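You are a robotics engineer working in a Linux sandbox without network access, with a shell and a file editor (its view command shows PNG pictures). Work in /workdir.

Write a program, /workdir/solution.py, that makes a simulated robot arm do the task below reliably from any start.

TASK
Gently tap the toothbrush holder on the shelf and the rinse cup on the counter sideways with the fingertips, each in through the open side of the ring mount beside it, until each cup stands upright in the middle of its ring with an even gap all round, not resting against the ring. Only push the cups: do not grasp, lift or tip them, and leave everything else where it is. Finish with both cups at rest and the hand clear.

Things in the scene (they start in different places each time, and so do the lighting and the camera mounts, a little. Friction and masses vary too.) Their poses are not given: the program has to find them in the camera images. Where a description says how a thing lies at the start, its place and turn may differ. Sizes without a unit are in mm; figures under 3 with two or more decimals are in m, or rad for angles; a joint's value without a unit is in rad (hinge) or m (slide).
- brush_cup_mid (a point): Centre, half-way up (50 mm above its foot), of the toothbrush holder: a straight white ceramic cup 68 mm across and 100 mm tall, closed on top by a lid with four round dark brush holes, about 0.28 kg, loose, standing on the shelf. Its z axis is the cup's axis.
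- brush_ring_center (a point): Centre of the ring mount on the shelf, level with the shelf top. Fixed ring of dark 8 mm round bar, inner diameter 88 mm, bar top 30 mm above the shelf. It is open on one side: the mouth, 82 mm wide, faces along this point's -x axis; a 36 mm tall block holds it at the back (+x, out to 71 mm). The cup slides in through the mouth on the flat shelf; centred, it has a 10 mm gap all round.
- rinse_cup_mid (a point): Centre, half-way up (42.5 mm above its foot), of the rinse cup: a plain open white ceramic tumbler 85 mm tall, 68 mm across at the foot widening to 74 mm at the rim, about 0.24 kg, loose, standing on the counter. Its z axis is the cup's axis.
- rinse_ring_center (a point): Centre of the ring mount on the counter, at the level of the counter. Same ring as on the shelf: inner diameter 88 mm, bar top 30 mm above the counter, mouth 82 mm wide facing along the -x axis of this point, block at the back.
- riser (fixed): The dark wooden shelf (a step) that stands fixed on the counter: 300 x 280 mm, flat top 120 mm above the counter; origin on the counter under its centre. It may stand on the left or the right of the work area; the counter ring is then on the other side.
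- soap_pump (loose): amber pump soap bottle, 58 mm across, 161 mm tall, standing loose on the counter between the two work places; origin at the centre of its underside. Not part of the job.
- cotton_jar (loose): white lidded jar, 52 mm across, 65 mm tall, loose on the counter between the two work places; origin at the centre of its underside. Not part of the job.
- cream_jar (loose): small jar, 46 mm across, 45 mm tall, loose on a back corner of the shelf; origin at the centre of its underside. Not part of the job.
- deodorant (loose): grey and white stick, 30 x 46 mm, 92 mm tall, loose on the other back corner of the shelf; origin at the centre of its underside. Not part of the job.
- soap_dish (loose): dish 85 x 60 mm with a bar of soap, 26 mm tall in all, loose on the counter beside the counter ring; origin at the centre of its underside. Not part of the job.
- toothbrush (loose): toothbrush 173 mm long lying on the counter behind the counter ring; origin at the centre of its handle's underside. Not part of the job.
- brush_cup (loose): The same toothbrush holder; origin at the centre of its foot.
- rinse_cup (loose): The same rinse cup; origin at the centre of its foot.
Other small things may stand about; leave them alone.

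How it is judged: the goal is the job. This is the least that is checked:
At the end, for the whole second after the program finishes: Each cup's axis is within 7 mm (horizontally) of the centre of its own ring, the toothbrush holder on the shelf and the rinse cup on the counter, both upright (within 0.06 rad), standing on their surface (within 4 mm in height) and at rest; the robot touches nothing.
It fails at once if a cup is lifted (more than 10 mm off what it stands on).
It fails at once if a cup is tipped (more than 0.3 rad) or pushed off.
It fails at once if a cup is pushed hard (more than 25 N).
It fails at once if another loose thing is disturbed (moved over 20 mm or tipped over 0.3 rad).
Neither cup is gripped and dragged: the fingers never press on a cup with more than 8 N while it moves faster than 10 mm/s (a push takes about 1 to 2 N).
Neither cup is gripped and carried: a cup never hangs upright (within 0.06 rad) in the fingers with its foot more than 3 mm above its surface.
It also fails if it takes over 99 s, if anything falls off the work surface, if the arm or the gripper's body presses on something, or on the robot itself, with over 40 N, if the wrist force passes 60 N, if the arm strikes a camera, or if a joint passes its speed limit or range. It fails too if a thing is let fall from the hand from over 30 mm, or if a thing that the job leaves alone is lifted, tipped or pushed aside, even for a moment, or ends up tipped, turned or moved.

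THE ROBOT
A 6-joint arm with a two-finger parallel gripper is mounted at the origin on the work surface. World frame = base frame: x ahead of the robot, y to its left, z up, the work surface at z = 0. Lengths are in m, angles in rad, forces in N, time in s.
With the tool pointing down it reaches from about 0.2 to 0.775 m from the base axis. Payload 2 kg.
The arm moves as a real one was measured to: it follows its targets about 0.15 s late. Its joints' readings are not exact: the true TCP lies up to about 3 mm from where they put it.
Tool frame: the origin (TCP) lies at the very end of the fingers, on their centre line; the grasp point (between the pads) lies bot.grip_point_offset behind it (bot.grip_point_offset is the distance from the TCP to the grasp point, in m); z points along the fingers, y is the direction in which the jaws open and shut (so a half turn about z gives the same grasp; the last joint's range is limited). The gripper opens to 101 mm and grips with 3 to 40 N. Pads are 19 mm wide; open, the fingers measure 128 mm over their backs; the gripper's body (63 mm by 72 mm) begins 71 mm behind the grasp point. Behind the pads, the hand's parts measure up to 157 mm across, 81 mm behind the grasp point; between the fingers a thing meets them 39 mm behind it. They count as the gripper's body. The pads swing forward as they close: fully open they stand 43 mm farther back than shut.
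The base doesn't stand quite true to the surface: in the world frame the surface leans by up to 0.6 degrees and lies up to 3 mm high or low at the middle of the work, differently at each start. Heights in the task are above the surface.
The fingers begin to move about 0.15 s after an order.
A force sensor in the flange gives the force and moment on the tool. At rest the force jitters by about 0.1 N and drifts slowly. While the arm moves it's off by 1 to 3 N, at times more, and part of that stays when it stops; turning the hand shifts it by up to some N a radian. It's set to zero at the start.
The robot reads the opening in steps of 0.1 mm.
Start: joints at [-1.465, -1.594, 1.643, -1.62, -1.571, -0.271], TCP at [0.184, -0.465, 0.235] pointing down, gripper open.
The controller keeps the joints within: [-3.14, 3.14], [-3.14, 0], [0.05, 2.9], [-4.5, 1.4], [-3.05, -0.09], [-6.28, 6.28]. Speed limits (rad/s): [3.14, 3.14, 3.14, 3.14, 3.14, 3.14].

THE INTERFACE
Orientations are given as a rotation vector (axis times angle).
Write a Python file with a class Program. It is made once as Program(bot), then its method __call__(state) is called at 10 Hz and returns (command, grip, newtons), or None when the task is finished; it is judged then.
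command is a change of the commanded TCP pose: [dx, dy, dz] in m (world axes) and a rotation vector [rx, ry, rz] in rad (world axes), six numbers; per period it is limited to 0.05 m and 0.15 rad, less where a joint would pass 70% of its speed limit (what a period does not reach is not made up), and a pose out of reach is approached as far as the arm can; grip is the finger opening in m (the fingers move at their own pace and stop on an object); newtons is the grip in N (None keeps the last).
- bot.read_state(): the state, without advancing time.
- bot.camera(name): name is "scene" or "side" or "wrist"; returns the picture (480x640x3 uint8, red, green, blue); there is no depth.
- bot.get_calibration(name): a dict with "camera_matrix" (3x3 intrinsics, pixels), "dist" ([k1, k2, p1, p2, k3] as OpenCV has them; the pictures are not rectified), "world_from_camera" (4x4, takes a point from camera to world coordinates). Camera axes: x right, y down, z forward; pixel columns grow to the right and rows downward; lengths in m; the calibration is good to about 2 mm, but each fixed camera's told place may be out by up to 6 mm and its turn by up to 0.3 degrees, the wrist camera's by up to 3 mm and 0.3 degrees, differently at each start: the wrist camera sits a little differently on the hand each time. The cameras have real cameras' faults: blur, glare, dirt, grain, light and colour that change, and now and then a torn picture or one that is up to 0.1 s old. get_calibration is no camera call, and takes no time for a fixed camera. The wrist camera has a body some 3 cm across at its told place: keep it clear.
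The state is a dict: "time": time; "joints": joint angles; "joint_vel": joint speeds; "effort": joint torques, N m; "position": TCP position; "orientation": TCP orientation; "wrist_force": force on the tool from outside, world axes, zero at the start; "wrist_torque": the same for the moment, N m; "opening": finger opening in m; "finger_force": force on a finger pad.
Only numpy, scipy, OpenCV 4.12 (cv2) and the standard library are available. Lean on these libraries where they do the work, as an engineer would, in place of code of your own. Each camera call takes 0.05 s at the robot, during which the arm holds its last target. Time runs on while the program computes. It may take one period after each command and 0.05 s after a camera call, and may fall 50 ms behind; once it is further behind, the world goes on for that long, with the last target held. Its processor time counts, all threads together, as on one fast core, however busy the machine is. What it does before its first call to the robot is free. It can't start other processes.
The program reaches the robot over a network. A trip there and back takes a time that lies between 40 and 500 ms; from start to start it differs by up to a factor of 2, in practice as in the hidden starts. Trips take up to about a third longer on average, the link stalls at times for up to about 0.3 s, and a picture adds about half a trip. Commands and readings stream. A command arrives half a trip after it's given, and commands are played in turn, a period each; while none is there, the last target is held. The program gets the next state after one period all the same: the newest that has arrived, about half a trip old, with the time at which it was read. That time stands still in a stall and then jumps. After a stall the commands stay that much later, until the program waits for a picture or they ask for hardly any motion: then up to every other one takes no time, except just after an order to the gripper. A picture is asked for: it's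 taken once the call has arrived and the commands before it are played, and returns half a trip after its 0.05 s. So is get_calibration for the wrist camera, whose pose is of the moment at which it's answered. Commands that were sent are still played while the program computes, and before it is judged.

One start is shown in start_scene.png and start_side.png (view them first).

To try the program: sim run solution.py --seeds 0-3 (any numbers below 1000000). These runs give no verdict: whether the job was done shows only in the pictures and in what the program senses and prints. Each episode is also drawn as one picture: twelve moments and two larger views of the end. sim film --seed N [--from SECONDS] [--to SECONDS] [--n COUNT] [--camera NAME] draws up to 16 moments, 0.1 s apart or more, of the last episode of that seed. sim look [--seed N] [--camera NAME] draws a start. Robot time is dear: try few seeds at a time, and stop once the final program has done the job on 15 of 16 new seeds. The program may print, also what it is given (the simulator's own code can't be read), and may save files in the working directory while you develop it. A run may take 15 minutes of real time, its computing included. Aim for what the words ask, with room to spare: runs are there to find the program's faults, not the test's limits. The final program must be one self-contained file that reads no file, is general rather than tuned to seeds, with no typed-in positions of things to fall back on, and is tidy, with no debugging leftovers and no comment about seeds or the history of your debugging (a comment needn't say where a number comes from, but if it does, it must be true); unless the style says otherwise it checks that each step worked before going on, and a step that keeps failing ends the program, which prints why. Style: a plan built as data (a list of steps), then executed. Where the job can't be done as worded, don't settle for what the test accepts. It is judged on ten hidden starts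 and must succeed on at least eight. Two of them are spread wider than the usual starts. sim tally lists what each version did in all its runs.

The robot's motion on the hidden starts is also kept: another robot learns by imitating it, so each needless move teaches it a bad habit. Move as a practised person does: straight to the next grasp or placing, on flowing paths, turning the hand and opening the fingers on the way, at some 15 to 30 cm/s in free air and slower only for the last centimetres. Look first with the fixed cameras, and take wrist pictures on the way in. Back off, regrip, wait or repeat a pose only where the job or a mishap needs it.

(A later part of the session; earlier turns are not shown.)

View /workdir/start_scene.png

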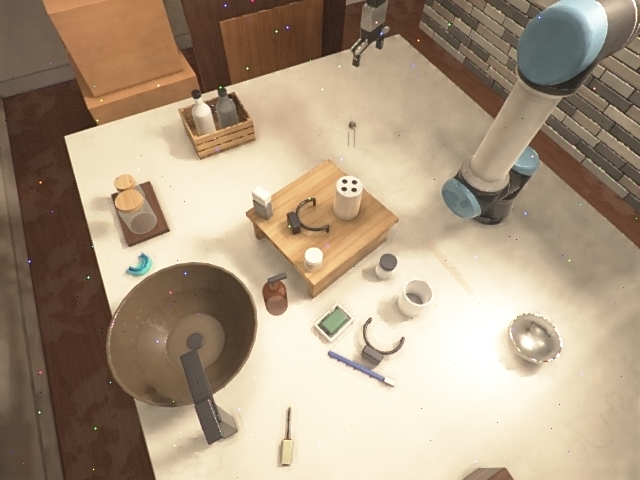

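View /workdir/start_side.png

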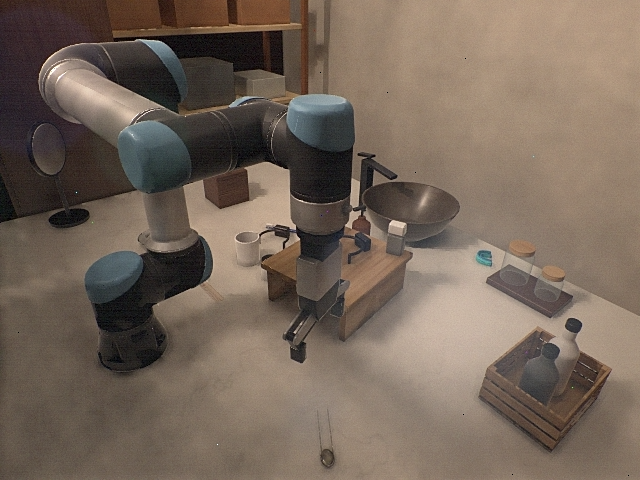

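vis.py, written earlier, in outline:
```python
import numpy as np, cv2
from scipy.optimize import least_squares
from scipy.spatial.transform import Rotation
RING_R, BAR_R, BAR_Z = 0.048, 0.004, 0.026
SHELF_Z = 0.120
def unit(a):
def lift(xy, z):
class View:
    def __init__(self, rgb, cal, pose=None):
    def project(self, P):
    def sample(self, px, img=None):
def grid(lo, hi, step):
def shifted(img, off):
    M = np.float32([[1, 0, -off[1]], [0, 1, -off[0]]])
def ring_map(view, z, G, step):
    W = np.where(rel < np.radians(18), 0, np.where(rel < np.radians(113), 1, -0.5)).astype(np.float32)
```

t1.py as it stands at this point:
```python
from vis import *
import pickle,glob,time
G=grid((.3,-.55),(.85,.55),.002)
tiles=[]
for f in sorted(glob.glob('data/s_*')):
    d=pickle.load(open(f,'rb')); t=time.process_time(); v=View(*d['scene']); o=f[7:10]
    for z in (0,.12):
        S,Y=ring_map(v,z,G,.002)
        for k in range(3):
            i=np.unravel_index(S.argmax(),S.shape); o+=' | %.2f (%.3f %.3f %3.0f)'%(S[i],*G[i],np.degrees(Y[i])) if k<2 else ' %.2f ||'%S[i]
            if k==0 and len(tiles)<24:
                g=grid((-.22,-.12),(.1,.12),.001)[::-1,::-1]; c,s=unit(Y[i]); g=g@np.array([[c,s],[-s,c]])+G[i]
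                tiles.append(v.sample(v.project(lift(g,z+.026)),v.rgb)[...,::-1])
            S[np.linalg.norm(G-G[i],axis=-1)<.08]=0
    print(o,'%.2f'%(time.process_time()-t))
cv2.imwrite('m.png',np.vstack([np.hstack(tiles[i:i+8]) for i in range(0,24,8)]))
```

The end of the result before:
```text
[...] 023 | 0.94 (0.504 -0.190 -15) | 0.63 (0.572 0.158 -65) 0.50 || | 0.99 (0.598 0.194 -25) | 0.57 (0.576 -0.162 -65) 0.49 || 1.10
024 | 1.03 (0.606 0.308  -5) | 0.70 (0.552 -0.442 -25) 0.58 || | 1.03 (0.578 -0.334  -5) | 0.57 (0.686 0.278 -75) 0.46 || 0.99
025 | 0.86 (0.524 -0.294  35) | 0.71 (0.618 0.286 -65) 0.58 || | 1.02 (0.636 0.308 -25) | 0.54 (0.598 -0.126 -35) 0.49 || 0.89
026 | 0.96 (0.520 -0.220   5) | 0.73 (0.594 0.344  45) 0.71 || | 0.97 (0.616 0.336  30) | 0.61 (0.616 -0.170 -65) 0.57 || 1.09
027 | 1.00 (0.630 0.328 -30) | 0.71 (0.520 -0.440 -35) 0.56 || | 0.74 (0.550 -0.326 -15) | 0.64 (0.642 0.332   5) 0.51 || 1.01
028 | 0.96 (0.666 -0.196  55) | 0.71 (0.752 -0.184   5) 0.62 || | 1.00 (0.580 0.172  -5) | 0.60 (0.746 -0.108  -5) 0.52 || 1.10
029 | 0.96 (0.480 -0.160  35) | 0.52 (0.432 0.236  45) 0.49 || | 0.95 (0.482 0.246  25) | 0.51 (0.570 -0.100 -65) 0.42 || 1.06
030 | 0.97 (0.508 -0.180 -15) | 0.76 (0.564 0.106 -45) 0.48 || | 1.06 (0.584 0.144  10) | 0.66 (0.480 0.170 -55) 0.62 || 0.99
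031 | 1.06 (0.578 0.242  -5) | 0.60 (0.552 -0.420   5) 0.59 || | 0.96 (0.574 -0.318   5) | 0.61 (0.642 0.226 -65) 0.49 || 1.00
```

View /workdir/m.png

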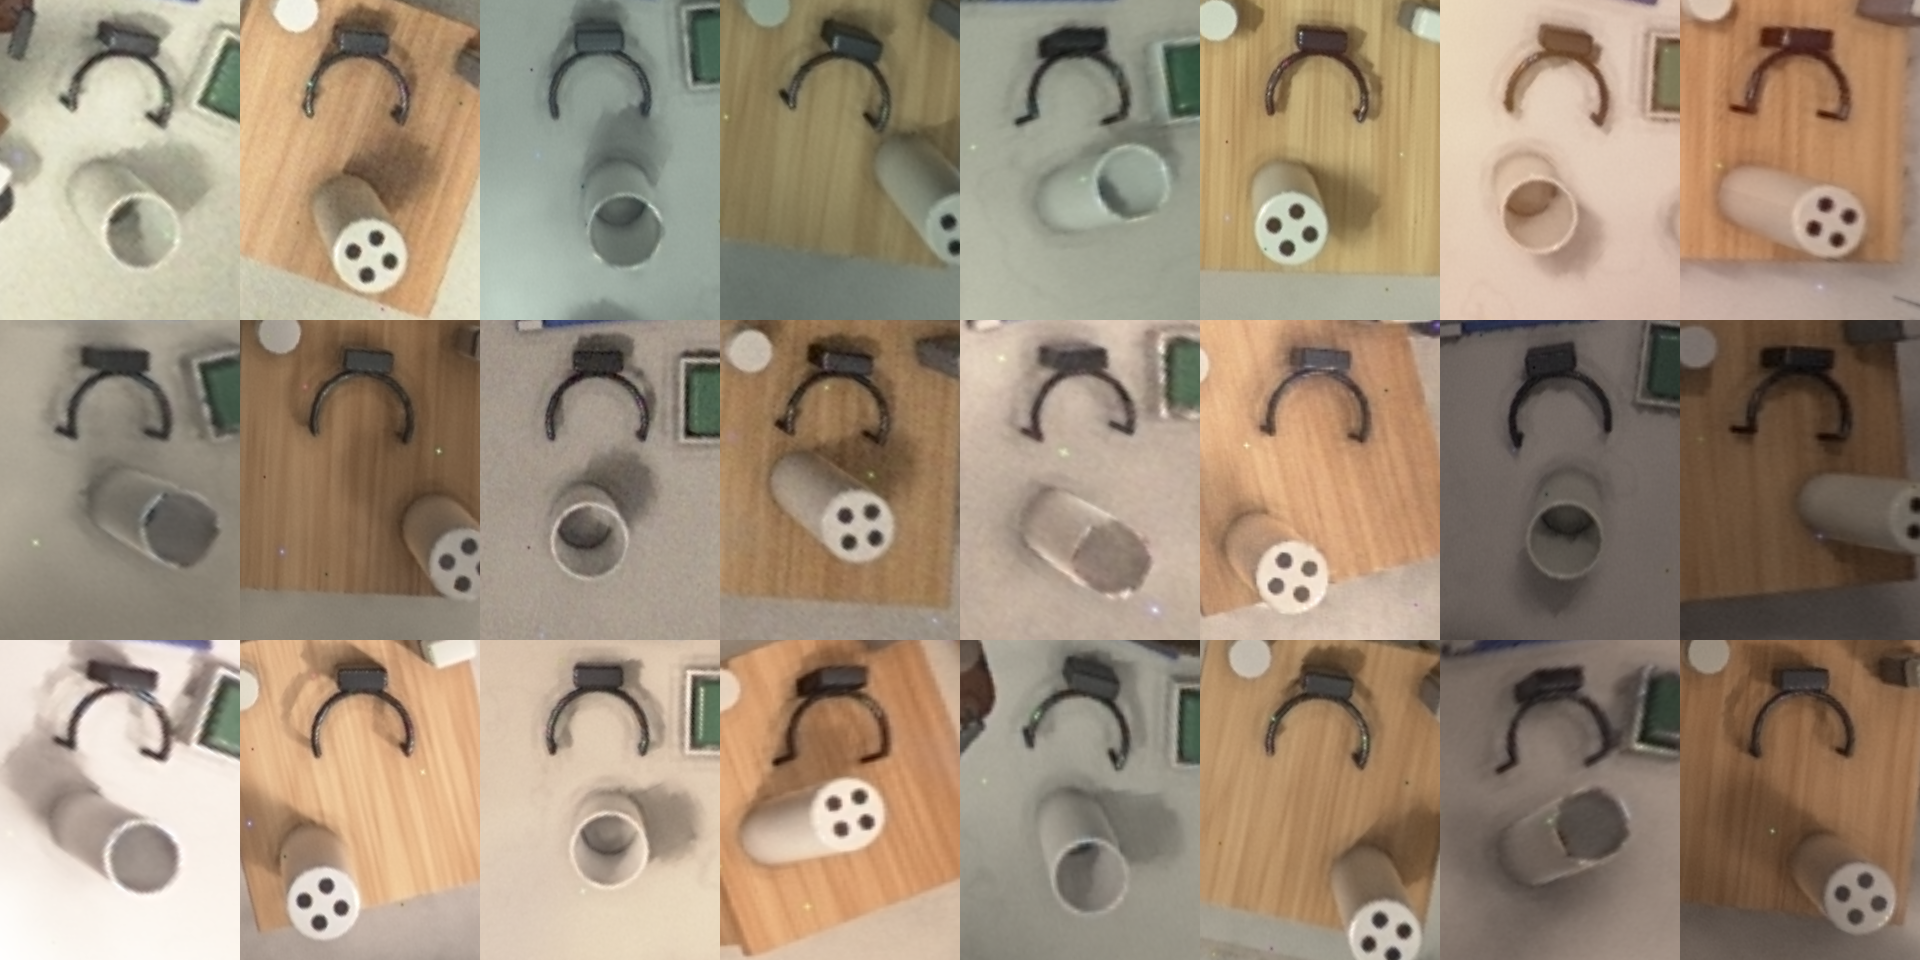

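```bash
cd /workdir; cat > vis.py <<'E'
from dataclasses import dataclass

import cv2
import numpy as np
from scipy.interpolate import BPoly
from scipy.ndimage import gaussian_filter1d
from scipy.optimize import least_squares
from scipy.spatial.transform import Rotation

cv2.setNumThreads(1)

RING_R, BAR_R, BAR_Z = 0.048, 0.004, 0.026
SHELF_Z = 0.120
HOLE_CIRCLE, HOLE_R = 0.018, 0.007

def unit(a):
    return np.stack([np.cos(a), np.sin(a)], -1)

def wrap(a):
    return (a + np.pi) % (2 * np.pi) - np.pi

def turn(xy, a):
    c, s = unit(a)
    return np.asarray(xy) @ np.array([[c, s], [-s, c]])

def lift(xy, z):
    xy = np.asarray(xy, float)
    return np.concatenate([xy, np.broadcast_to(z, xy.shape[:-1])[..., None]], -1)

class View:
    def __init__(self, rgb, cal, pose=None):
        self.K = np.asarray(cal['camera_matrix'], float)
        pose = np.asarray(cal['world_from_camera'] if pose is None else pose)
        self.R, self.eye = pose[:3, :3], pose[:3, 3]
        self.rgb = cv2.undistort(rgb, self.K, np.asarray(cal['dist'], float))
        grey = cv2.cvtColor(self.rgb, cv2.COLOR_RGB2GRAY).astype(np.float32)
        self.log = np.log(cv2.GaussianBlur(grey, (0, 0), 0.6) + 8)
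    def project(self, P):
        c = (P - self.eye) @ self.R
        return c[..., :2] / c[..., 2:] * self.K.diagonal()[:2] + self.K[:2, 2]
    def sample(self, px, img=None):
        return cv2.remap(self.log if img is None else img, px.astype(np.float32), None, cv2.INTER_LINEAR, borderMode=cv2.BORDER_REPLICATE)

def grid(lo, hi, step):
    return np.stack(np.meshgrid(np.arange(lo[0], hi[0], step), np.arange(lo[1], hi[1], step), indexing='ij'), -1)

STEP=.0025
def shifted(img, off):
    return np.roll(img, -np.rint(off / STEP).astype(int), (0, 1))

def ring_map(view, z, G):
    top = view.sample(view.project(lift(G, z + BAR_Z)))
    ang = np.radians(np.arange(0, 360, 10))
    ridges = [np.clip((np.minimum(shifted(top, d), shifted(top, -d)) - top) / 0.15, -0.3, 1) for d in 2 * BAR_R * unit(ang[:18])]
    votes = np.array([shifted(r, RING_R * n) for r, n in zip(2 * ridges, unit(ang))])
    yaws = np.radians(np.arange(-90, 91, 10))
    rel = np.degrees(np.abs(wrap(ang - yaws[:, None])))
    W = np.select([rel < 18, rel < 113], [0, 1], -0.5).astype(np.float32)
    S = np.tensordot(W / np.float32((W[0] > 0).sum()), votes, 1)
    k, i, j = np.unravel_index(S.argmax(), S.shape)
    return S[k,i,j], G[i,j], yaws[k]

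def lid_map(view, z, G):
    top = view.sample(view.project(lift(G, z)))
    around = np.min([shifted(top, d) for d in 0.012 * unit(np.radians(np.arange(0, 360, 45)))], 0)
    spot = np.clip((around - top) / 0.3, -1, 1.5)
    spins = np.radians(np.arange(0, 90, 7.5))
    S = np.array([np.mean([shifted(spot, d) for d in HOLE_CIRCLE * unit(a + np.arange(4) * np.pi / 2)], 0) for a in spins])
    k, i, j = np.unravel_index(S.argmax(), S.shape)
    return S[k,i,j], G[i,j], spins[k]

def outline(xy, z, foot_r, top_r, height, eye, n=36):
    """points, outward directions"""
    radial = unit(np.arange(n) * 2 * np.pi / n)
    to_eye = eye[:2] - xy
    r_eye = foot_r + (top_r - foot_r) * (eye[2] - z) / height
    P = [lift(xy + top_r * radial, z + height)]; N = [radial]
    front = radial[radial @ to_eye > r_eye]
    if len(front):
        P.append(lift(xy + foot_r * front, z)); N.append(front)
        u = np.linspace(.1, .9, max(2,len(front)//2))
        for s in (-1, 1):
            side = unit(np.arctan2(to_eye[1], to_eye[0]) + s * np.arccos(r_eye / np.linalg.norm(to_eye)))
            P.append(lift(xy + np.outer(foot_r + u * (top_r - foot_r), side), z + u * height)); N.append(np.tile(side, (len(u), 1)))
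    return np.vstack(P), lift(np.vstack(N), 0)

def outline_map(view, z, G, shape):
    mid = G.mean((0, 1))
    P, N = outline(mid, z, *shape, view.eye)
    gx, gy = (cv2.Scharr(view.log, -1, i, 1 - i) / 32 for i in (1, 0))
    mag = np.hypot(gx, gy) + 0.012
    g = np.dstack([gx / mag, gy / mag])
    T = view.project(P + 0.001 * np.cross(N, P - view.eye)) - view.project(P)
    T[:36] = (view.project(P + 0.001 * np.cross(N, [0,0,1])) - view.project(P))[:36]
    foot=P[:,2]==z
    T[foot] = (view.project(P + 0.001 * np.cross(N, [0,0,1])) - view.project(P))[foot]
    n2 = T[:, ::-1] * [1, -1]; n2 /= np.linalg.norm(n2, axis=1, keepdims=True)
    S = 0; off = lift(G - mid, 0)
    for p, n in zip(P, n2):
        s = view.sample(view.project(off + p), g)
        S = S + np.abs(s @ n) - np.abs(s @ (n[::-1] * [1, -1]))
    return S / len(P)
E
cat > t1.py <<'E'
from vis import *
import pickle,glob,time
G=grid((.3,-.55),(.85,.55),STEP)
tiles=[]
for f in sorted(glob.glob('data/s_*')):
    d=pickle.load(open(f,'rb')); t=time.process_time(); v=View(*d['scene']); o=f[7:10]
    for z in (0.12,0):
        s,c,y=ring_map(v,z,G); o+=' | %.2f (%.3f %.3f %3.0f)'%(s,*c,np.degrees(y))
        m=c-.13*unit(y); g=grid(m-.14,m+.14,STEP)
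        if z: s,p,_=lid_map(v,.22,g); s2=0
        else:
            S=outline_map(v,0,g,(.034,.037,.085)); i=np.unravel_index(S.argmax(),S.shape); s,p=S[i],g[i]; s2=S[np.linalg.norm(g-p,axis=-1)>.02].max()
            im=cv2.resize(v.rgb[...,::-1],None,fx=2,fy=2)
            for q in v.project(outline(p,0,.034,.037,.085,v.eye)[0]): cv2.circle(im,tuple(np.rint(q*2+.5).astype(int)),0,(0,0,255))
            tiles.append(cv2.getRectSubPix(im,(200,200),tuple(np.rint(2*v.project(lift(p,.04)))+.5)))
        o+=' cup %.2f %.2f (%.3f %.3f)'%(s,s2,*turn(p-c,-y))
    print(o,'%.2f'%(time.process_time()-t))
cv2.imwrite('m.png',np.vstack([np.hstack(tiles[i:i+8]) for i in range(0,32,8)]))
E
OPENBLAS_NUM_THREADS=1 python3 t1.py
```

View /workdir/m.png

```text
000 | 0.82 (0.513 0.172  10) cup 1.50 0.00 (-0.113 0.038) | 1.03 (0.570 -0.148  20) cup 0.52 0.33 (-0.099 0.020) 0.22
001 | 0.86 (0.663 -0.170  30) cup 1.50 0.00 (-0.074 -0.087) | 1.04 (0.508 0.332 -10) cup 0.41 0.37 (-0.275 0.015) 0.18
002 | 0.97 (0.620 0.287  10) cup 1.50 0.00 (-0.089 0.059) | 0.93 (0.528 -0.293 -50) cup 0.52 0.27 (-0.093 -0.018) 0.11
003 | 0.83 (0.553 -0.253 -10) cup 1.50 0.00 (-0.101 0.038) | 0.99 (0.598 0.170 -10) cup 0.51 0.43 (-0.094 -0.001) 0.16
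004 | 1.02 (0.600 0.297 -20) cup 1.50 0.00 (-0.118 -0.084) | 0.90 (0.663 -0.235  10) cup 0.47 0.32 (-0.093 -0.007) 0.12
005 | 0.78 (0.573 -0.128   0) cup 1.50 0.00 (-0.075 0.013) | 1.06 (0.640 0.290 -10) cup 0.56 0.52 (-0.104 0.012) 0.17
006 | 1.00 (0.528 0.150 -30) cup 1.50 0.00 (-0.129 0.064) | 0.95 (0.488 -0.235   0) cup 0.42 0.30 (-0.115 0.018) 0.18
007 | 0.82 (0.483 -0.260 -30) cup 1.50 0.00 (-0.085 -0.063) | 1.00 (0.493 0.332  10) cup 0.51 0.44 (-0.095 -0.001) 0.13
008 | 1.00 (0.595 0.257   0) cup 1.50 0.00 (-0.125 0.055) | 0.88 (0.643 -0.303   0) cup 0.51 0.35 (-0.095 0.013) 0.17
009 | 0.83 (0.638 -0.273 -40) cup 1.50 0.00 (-0.095 0.039) | 1.02 (0.648 0.270  30) cup 0.54 0.51 (0.014 -0.011) 0.14
010 | 0.86 (0.548 0.172  30) cup 1.50 0.00 (-0.161 -0.008) | 0.92 (0.688 -0.178  60) cup 0.51 0.28 (-0.092 0.014) 0.15
011 | 1.01 (0.610 0.172   0) cup 1.50 0.00 (-0.140 0.005) | 0.93 (0.483 -0.298 -50) cup 0.44 0.41 (-0.105 0.022) 0.15
012 | 0.79 (0.510 -0.170   0) cup 1.50 0.00 (-0.095 0.040) | 1.03 (0.550 0.300 -10) cup 0.49 0.43 (-0.094 -0.019) 0.12
013 | 0.88 (0.548 -0.213 -10) cup 1.50 0.00 (-0.086 -0.005) | 0.96 (0.508 0.267 -10) cup 0.50 0.40 (-0.109 0.042) 0.15
014 | 0.85 (0.508 -0.295 -10) cup 1.50 0.00 (-0.079 -0.004) | 1.03 (0.503 0.327  10) cup 0.50 0.38 (-0.094 0.032) 0.12
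015 | 0.98 (0.640 0.227  10) cup 1.50 0.00 (-0.121 -0.078) | 0.93 (0.533 -0.155  10) cup 0.46 0.25 (-0.107 -0.014) 0.13
016 | 0.88 (0.588 -0.305 -10) cup 0.92 0.00 (-0.088 0.051) | 1.03 (0.570 0.265  20) cup 0.48 0.41 (0.010 0.013) 0.15
017 | 1.01 (0.628 0.260 -20) cup 1.50 0.00 (-0.088 -0.049) | 0.91 (0.650 -0.273   0) cup 0.49 0.32 (-0.092 -0.047) 0.15
018 | 0.81 (0.528 -0.178  10) cup 1.50 0.00 (-0.095 0.012) | 1.00 (0.543 0.212 -10) cup 0.45 0.39 (-0.096 0.006) 0.17
019 | 0.98 (0.595 -0.208   0) cup 1.50 0.00 (-0.080 0.030) | 0.94 (0.483 0.145 -20) cup 0.46 0.31 (-0.103 0.021) 0.16
020 | 0.87 (0.550 -0.273 -10) cup 1.50 0.00 (-0.103 -0.023) | 1.03 (0.585 0.127  30) cup 0.47 0.42 (-0.125 -0.017) 0.18
021 | 0.92 (0.505 0.280  20) cup 1.50 0.00 (-0.126 0.062) | 0.93 (0.630 -0.313 -20) cup 0.52 0.32 (-0.113 0.027) 0.17
022 | 0.94 (0.640 -0.135  30) cup 1.50 0.00 (-0.120 -0.092) | 0.96 (0.585 0.217  10) cup 0.48 0.44 (-0.111 -0.008) 0.18
023 | 0.85 (0.598 0.195 -20) cup 1.50 0.00 (-0.076 0.062) | 0.89 (0.505 -0.193 -10) cup 0.49 0.24 (-0.095 0.029) 0.18
024 | 0.93 (0.578 -0.335 -10) cup 1.50 0.00 (-0.079 -0.014) | 0.96 (0.608 0.307 -10) cup 0.55 0.51 (-0.105 -0.013) 0.18
025 | 0.95 (0.635 0.305 -10) cup 1.50 0.00 (-0.105 0.060) | 0.86 (0.525 -0.293  20) cup 0.44 0.35 (-0.088 -0.023) 0.18
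026 | 0.89 (0.615 0.335  30) cup 1.50 0.00 (-0.100 0.052) | 0.89 (0.520 -0.218 -10) cup 0.40 0.24 (-0.085 -0.025) 0.16
027 | 0.65 (0.550 -0.330   0) cup 1.50 0.00 (-0.115 0.063) | 0.98 (0.628 0.327 -40) cup 0.53 0.48 (-0.114 0.000) 0.18
028 | 0.96 (0.578 0.172   0) cup 1.50 0.00 (-0.095 0.028) | 0.96 (0.665 -0.195  50) cup 0.42 0.33 (-0.100 0.022) 0.17
029 | 0.95 (0.480 0.245  20) cup 1.50 0.00 (-0.077 0.007) | 0.92 (0.478 -0.160  20) cup 0.43 0.35 (-0.120 -0.038) 0.18
030 | 1.01 (0.585 0.142  10) cup 1.50 0.00 (-0.095 0.040) | 0.86 (0.508 -0.180 -30) cup 0.46 0.32 (-0.094 0.003) 0.15
031 | 0.89 (0.573 -0.320   0) cup 1.50 0.00 (-0.132 0.028) | 1.03 (0.580 0.242 -20) cup 0.53 0.52 (0.007 -0.003) 0.16
```

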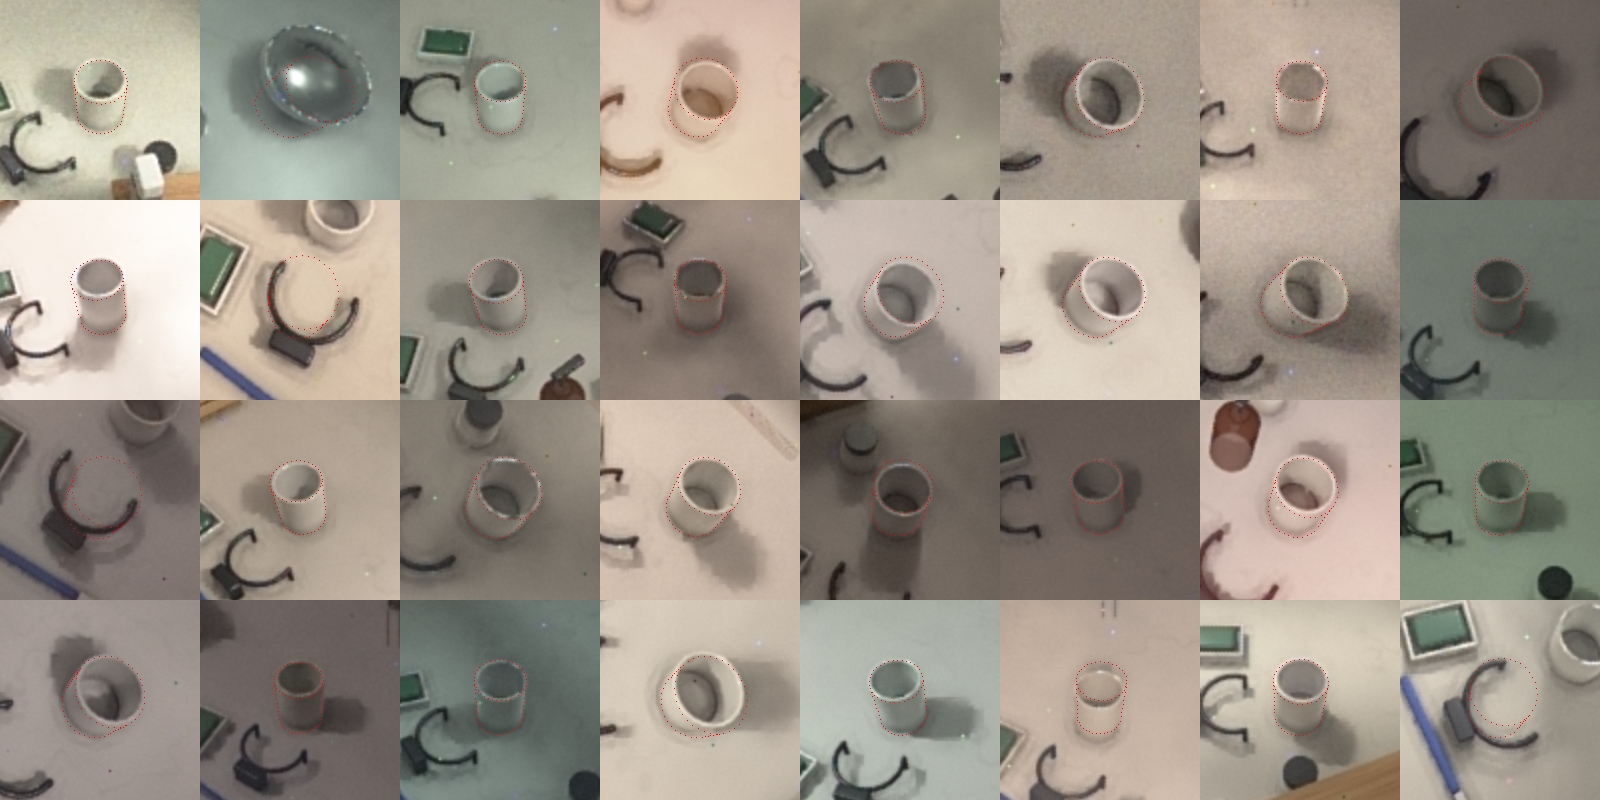

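```bash
cd /workdir; cat vis.py > fly.py; cat >> fly.py <<'E'
import pickle
def hand(yaw,tilt=np.radians(20)):
    return Rotation.from_euler('ZYX',[yaw,-tilt,np.pi])
class Program:
    def __init__(s,bot):
        s.bot=bot; s.g=s.run(); s.d=[]
    def __call__(s,st):
        s.st=st; return next(s.g,None)
    def go(s,p,R):
        n=int(max(np.linalg.norm(p-s.p)/.02,(R*s.R.inv()).magnitude()/.07,6)); u=np.linspace(0,1,n+1); u=np.diff(u*u*(3-2*u))
        d=np.r_[p-s.p,(R*s.R.inv()).as_rotvec()]; s.p,s.R=p,R
        for k in u: yield d*k,.036,None
        for k in range(2): yield d*0,.036,None
    def pic(s,tag,n='wrist'):
        t=s.st['time'];im=s.bot.camera(n); st=s.bot.read_state(); c=s.bot.get_calibration(n); s.d.append((tag,im,c,st))
        if n=='wrist':
            R=Rotation.from_rotvec(st['orientation'])
            print(tag,t,st['time'],np.round(1e3*(st['position']-s.p),2),(R*s.R.inv()).magnitude(),np.round(1e3*R.inv().apply(c['world_from_camera'][:3,3]-st['position']),2),st['opening'],np.round(st['wrist_force'],1))
        return View(im,c)
    def run(s):
        s.p=s.st['position'];s.R=Rotation.from_rotvec(s.st['orientation'])
        v=s.pic('scene','scene'); G=grid((.3,-.55),(.85,.55),STEP)
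        J=sorted([(z,)+ring_map(v,z,G)[1:] for z in (0,.12)],key=lambda j:j[1][1])
        yield from s.go(s.p+[0,0,.05],hand(-.7,0))
        for k in range(8): yield np.zeros(6),.036,None
        s.pic('hand','side')
        yield from s.go(s.p,hand(.92,0)); s.pic('hand','side')
        for z,c,y in J:
            yield from s.go(lift(c-.13*unit(y),.27+z/4),hand(y)); s.pic(('look',z,c,y))
        pickle.dump(s.d,open('/workdir/data/f_%d.pkl'%(v.eye[0]*1e6),'wb'))
E
sim run fly.py --seeds 0-2; python3 -c "
import pickle,glob,cv2,numpy as np
D=[pickle.load(open(f,'rb')) for f in sorted(glob.glob('data/f_*'))]
cv2.imwrite('m.png',np.hstack([np.vstack([d[3][1],d[4][1]]) for d in D])[...,::-1])
cv2.imwrite('m2.png',cv2.resize(np.hstack([D[0][k][1][150:370,230:390] for k in (1,2)])[...,::-1],None,fx=5,fy=5,interpolation=cv2.INTER_CUBIC))"
```

View /workdir/m.png

View /workdir/m2.png

```text
seed 0: ran (11.1 s, 0.06 s of it while the program computed)
  peaks (forces smoothed over 0.04 s; joint_speed as a share of its limit): {'wrist_N': 0.71, 'joint_speed': 0.33}
  printed:
    ('look', 0, array([ 0.57  , -0.1475]), np.float64(0.3490658503988659)) 7.0 7.275 [-0.11 -0.09  0.01] 0.0003663572972924627 [  89.27    7.99 -173.12] 0.035947 [-8.9 -5.9 -2.6]
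    ('look', 0.12, array([0.5125, 0.1725]), np.float64(0.17453292519943295)) 9.325 9.5917 [ 0.03 -0.13 -0.01] 0.0002604055770805582 [  89.18    7.9  -173.18] 0.035947 [-8.2 -5.2 -2.6]
seed 1: ran (12.43 s, 0.06 s of it while the program computed)
  peaks (forces smoothed over 0.04 s; joint_speed as a share of its limit): {'wrist_N': 0.52, 'joint_speed': 0.39}
  printed:
    ('look', 0.12, array([ 0.6625, -0.17  ]), np.float64(0.5235987755982988)) 7.2083 7.4333 [-0.14 -0.07 -0.01] 0.0002774226502585287 [  89.28    8.03 -173.13] 0.035947 [-1.1  7.3  2. ]
    ('look', 0, array([0.5075, 0.3325]), np.float64(-0.17453292519943295)) 10.7417 10.95 [ 0.03 -0.12 -0.02] 0.0002761153448790522 [  89.15    7.93 -173.17] 0.035947 [1.  5.1 1.7]
seed 2: ran (12.73 s, 0.06 s of it while the program computed)
  peaks (forces smoothed over 0.04 s; joint_speed as a share of its limit): {'wrist_N': 0.71, 'joint_speed': 0.51}
  printed:
    ('look', 0, array([ 0.5275, -0.2925]), np.float64(-0.8726646259971648)) 7.8167 8.1417 [-0.05 -0.04  0.01] 0.00045082176781902994 [  89.17    7.98 -173.15] 0.035947 [-0.3  0.5  0.8]
    ('look', 0.12, array([0.62  , 0.2875]), np.float64(0.17453292519943295)) 10.8167 11.1583 [-0.02 -0.1  -0.01] 0.00024274364082214957 [  89.21    7.92 -173.15] 0.035947 [-0.9  1.6  0.6]
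seed 0 drawn, picture: /workdir/pics/film_35_0.png
seed 1 drawn, picture: /workdir/pics/film_35_1.png
seed 2 drawn, picture: /workdir/pics/film_35_2.png
3 run
```

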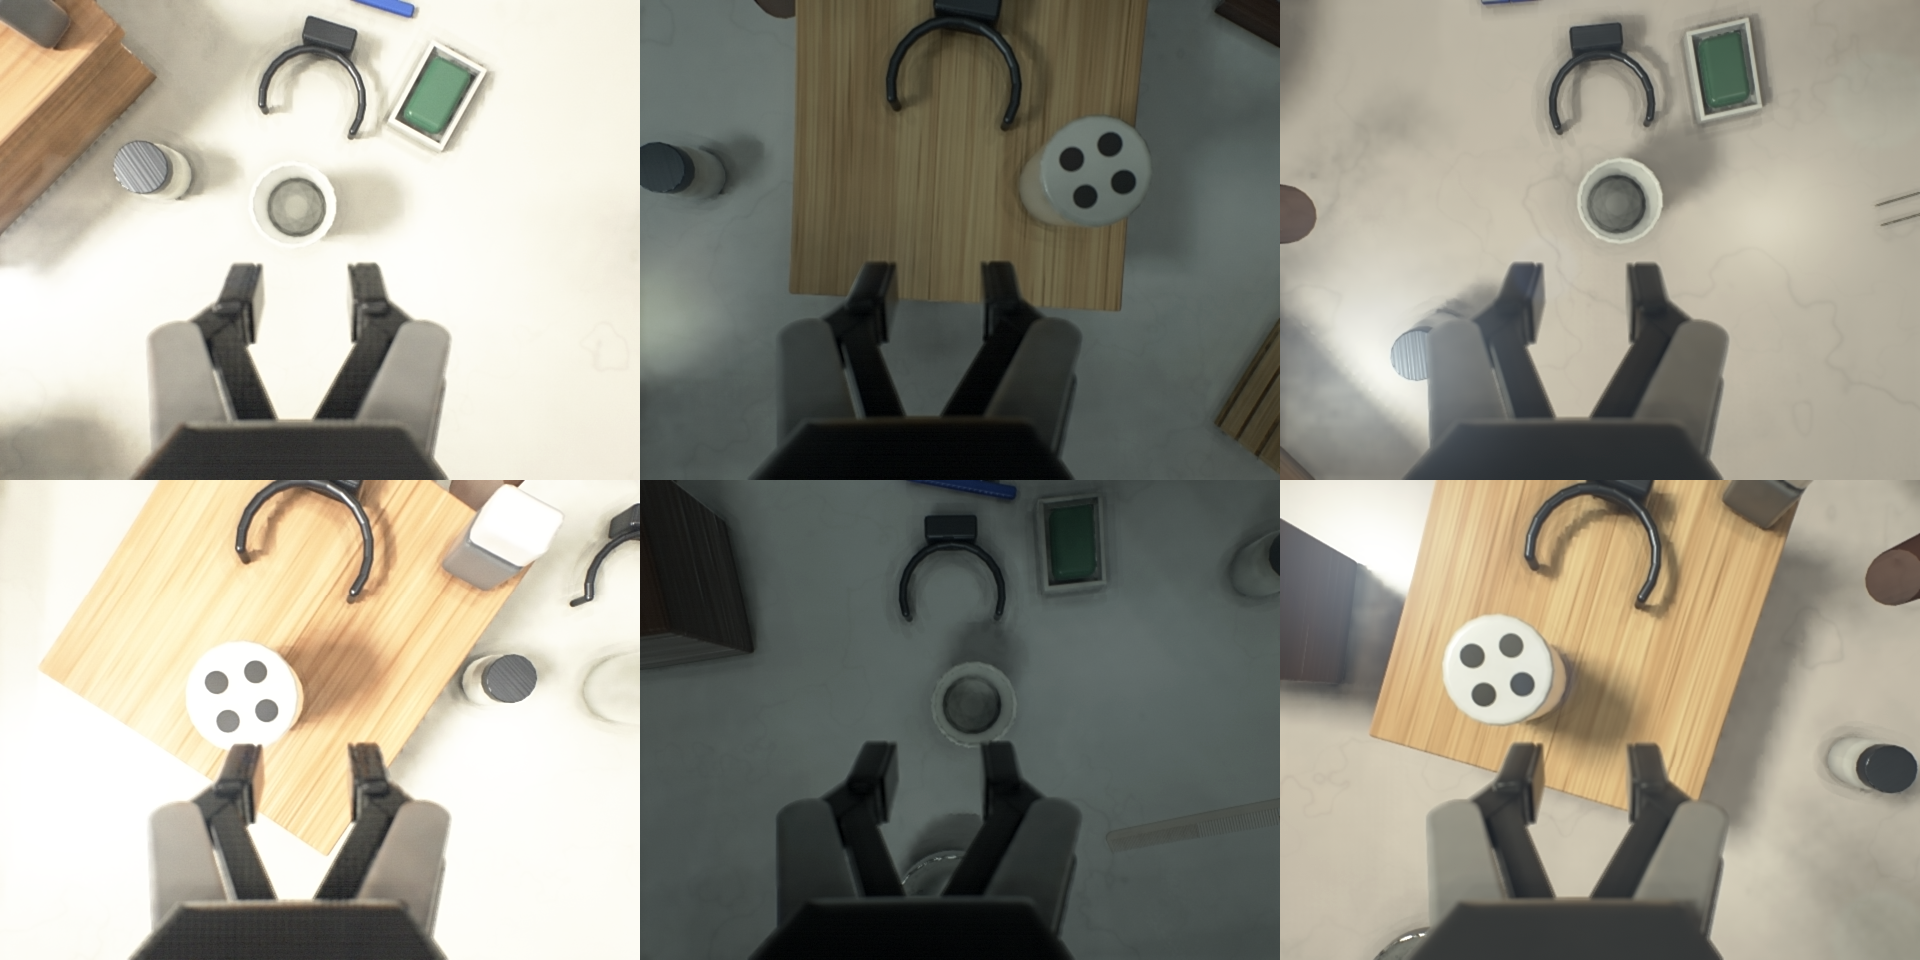

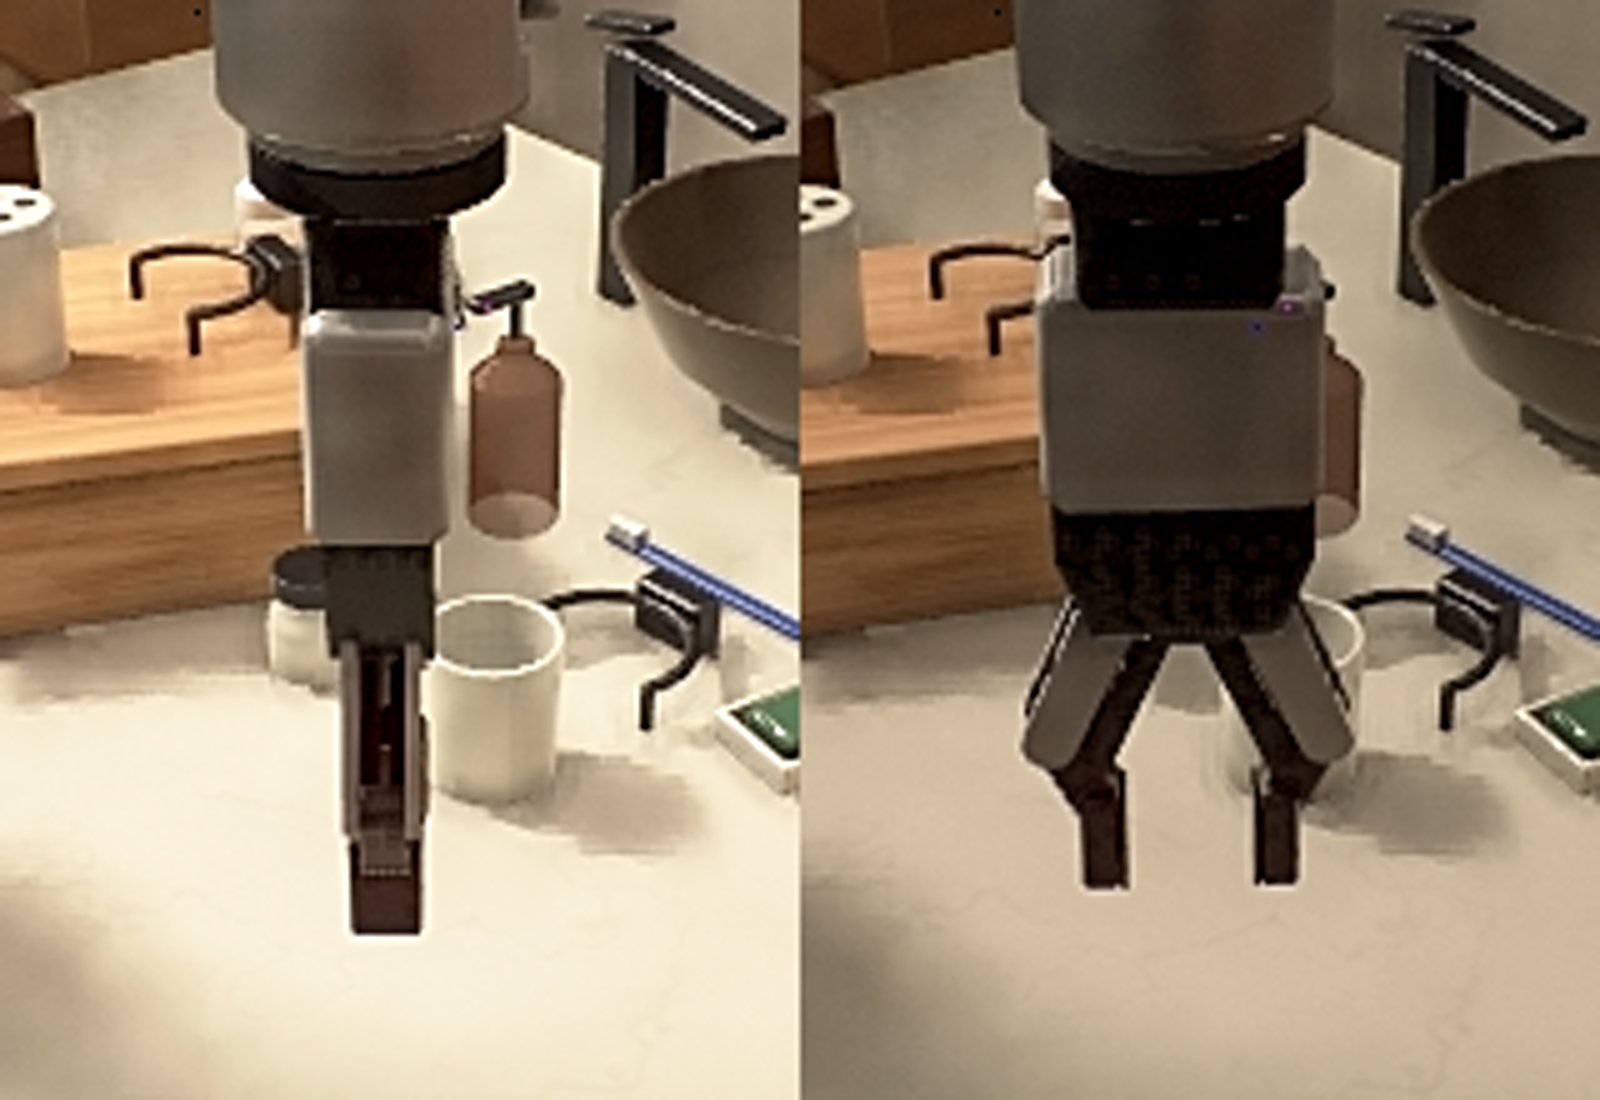

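```bash
cd /workdir; cat > t2.py <<'E'
from vis import *
import pickle,glob
D=[pickle.load(open(f,'rb')) for f in sorted(glob.glob('data/f_*'))]
def back(v,px,z):
    r=v.R@np.r_[(np.array(px)-v.K[:2,2])/v.K[0,0],1]; return (v.eye+r*(z-v.eye[2])/r[2])[:2]
def tile(v,c,y,z,h,gain=1):
    g=turn(grid((-h,-h),(h-1e-6,h-1e-6),h/320)[::-1,::-1],y)+c
    im=np.clip(v.sample(v.project(lift(g,z)),v.rgb)[...,::-1]*float(gain),0,255).astype(np.uint8).copy()
    for a in np.arange(-.1,.1,.01):
        for b in np.arange(-.1,.1,.01): cv2.circle(im,(int(320+a/h*320),int(320+b/h*320)),1,(0,0,255),-1)
    return im
v=View(*D[1][4][1:3]); y=D[1][4][0][3]; w=View(*D[2][3][1:3]); y2=D[2][3][0][3];u=View(*D[2][4][1:3]); y3=D[2][4][0][3]
T=[tile(v,back(v,(312,113),.026),y,.026,.08,3),tile(w,back(w,(322,106),.026),y2+.09,.026,.08),tile(u,back(u,(314,71),.146),y3-.33,.146,.08),
tile(v,back(v,(334,224),.085),y,.085,.04,3),tile(w,back(w,(340,200),.085),y2,.085,.04),tile(u,back(u,(218,190),.22),y3,.22,.04)]
cv2.imwrite('m.png',np.vstack([np.hstack(T[:3]),np.hstack(T[3:])]))
E
python3 t2.py
```

View /workdir/m.png

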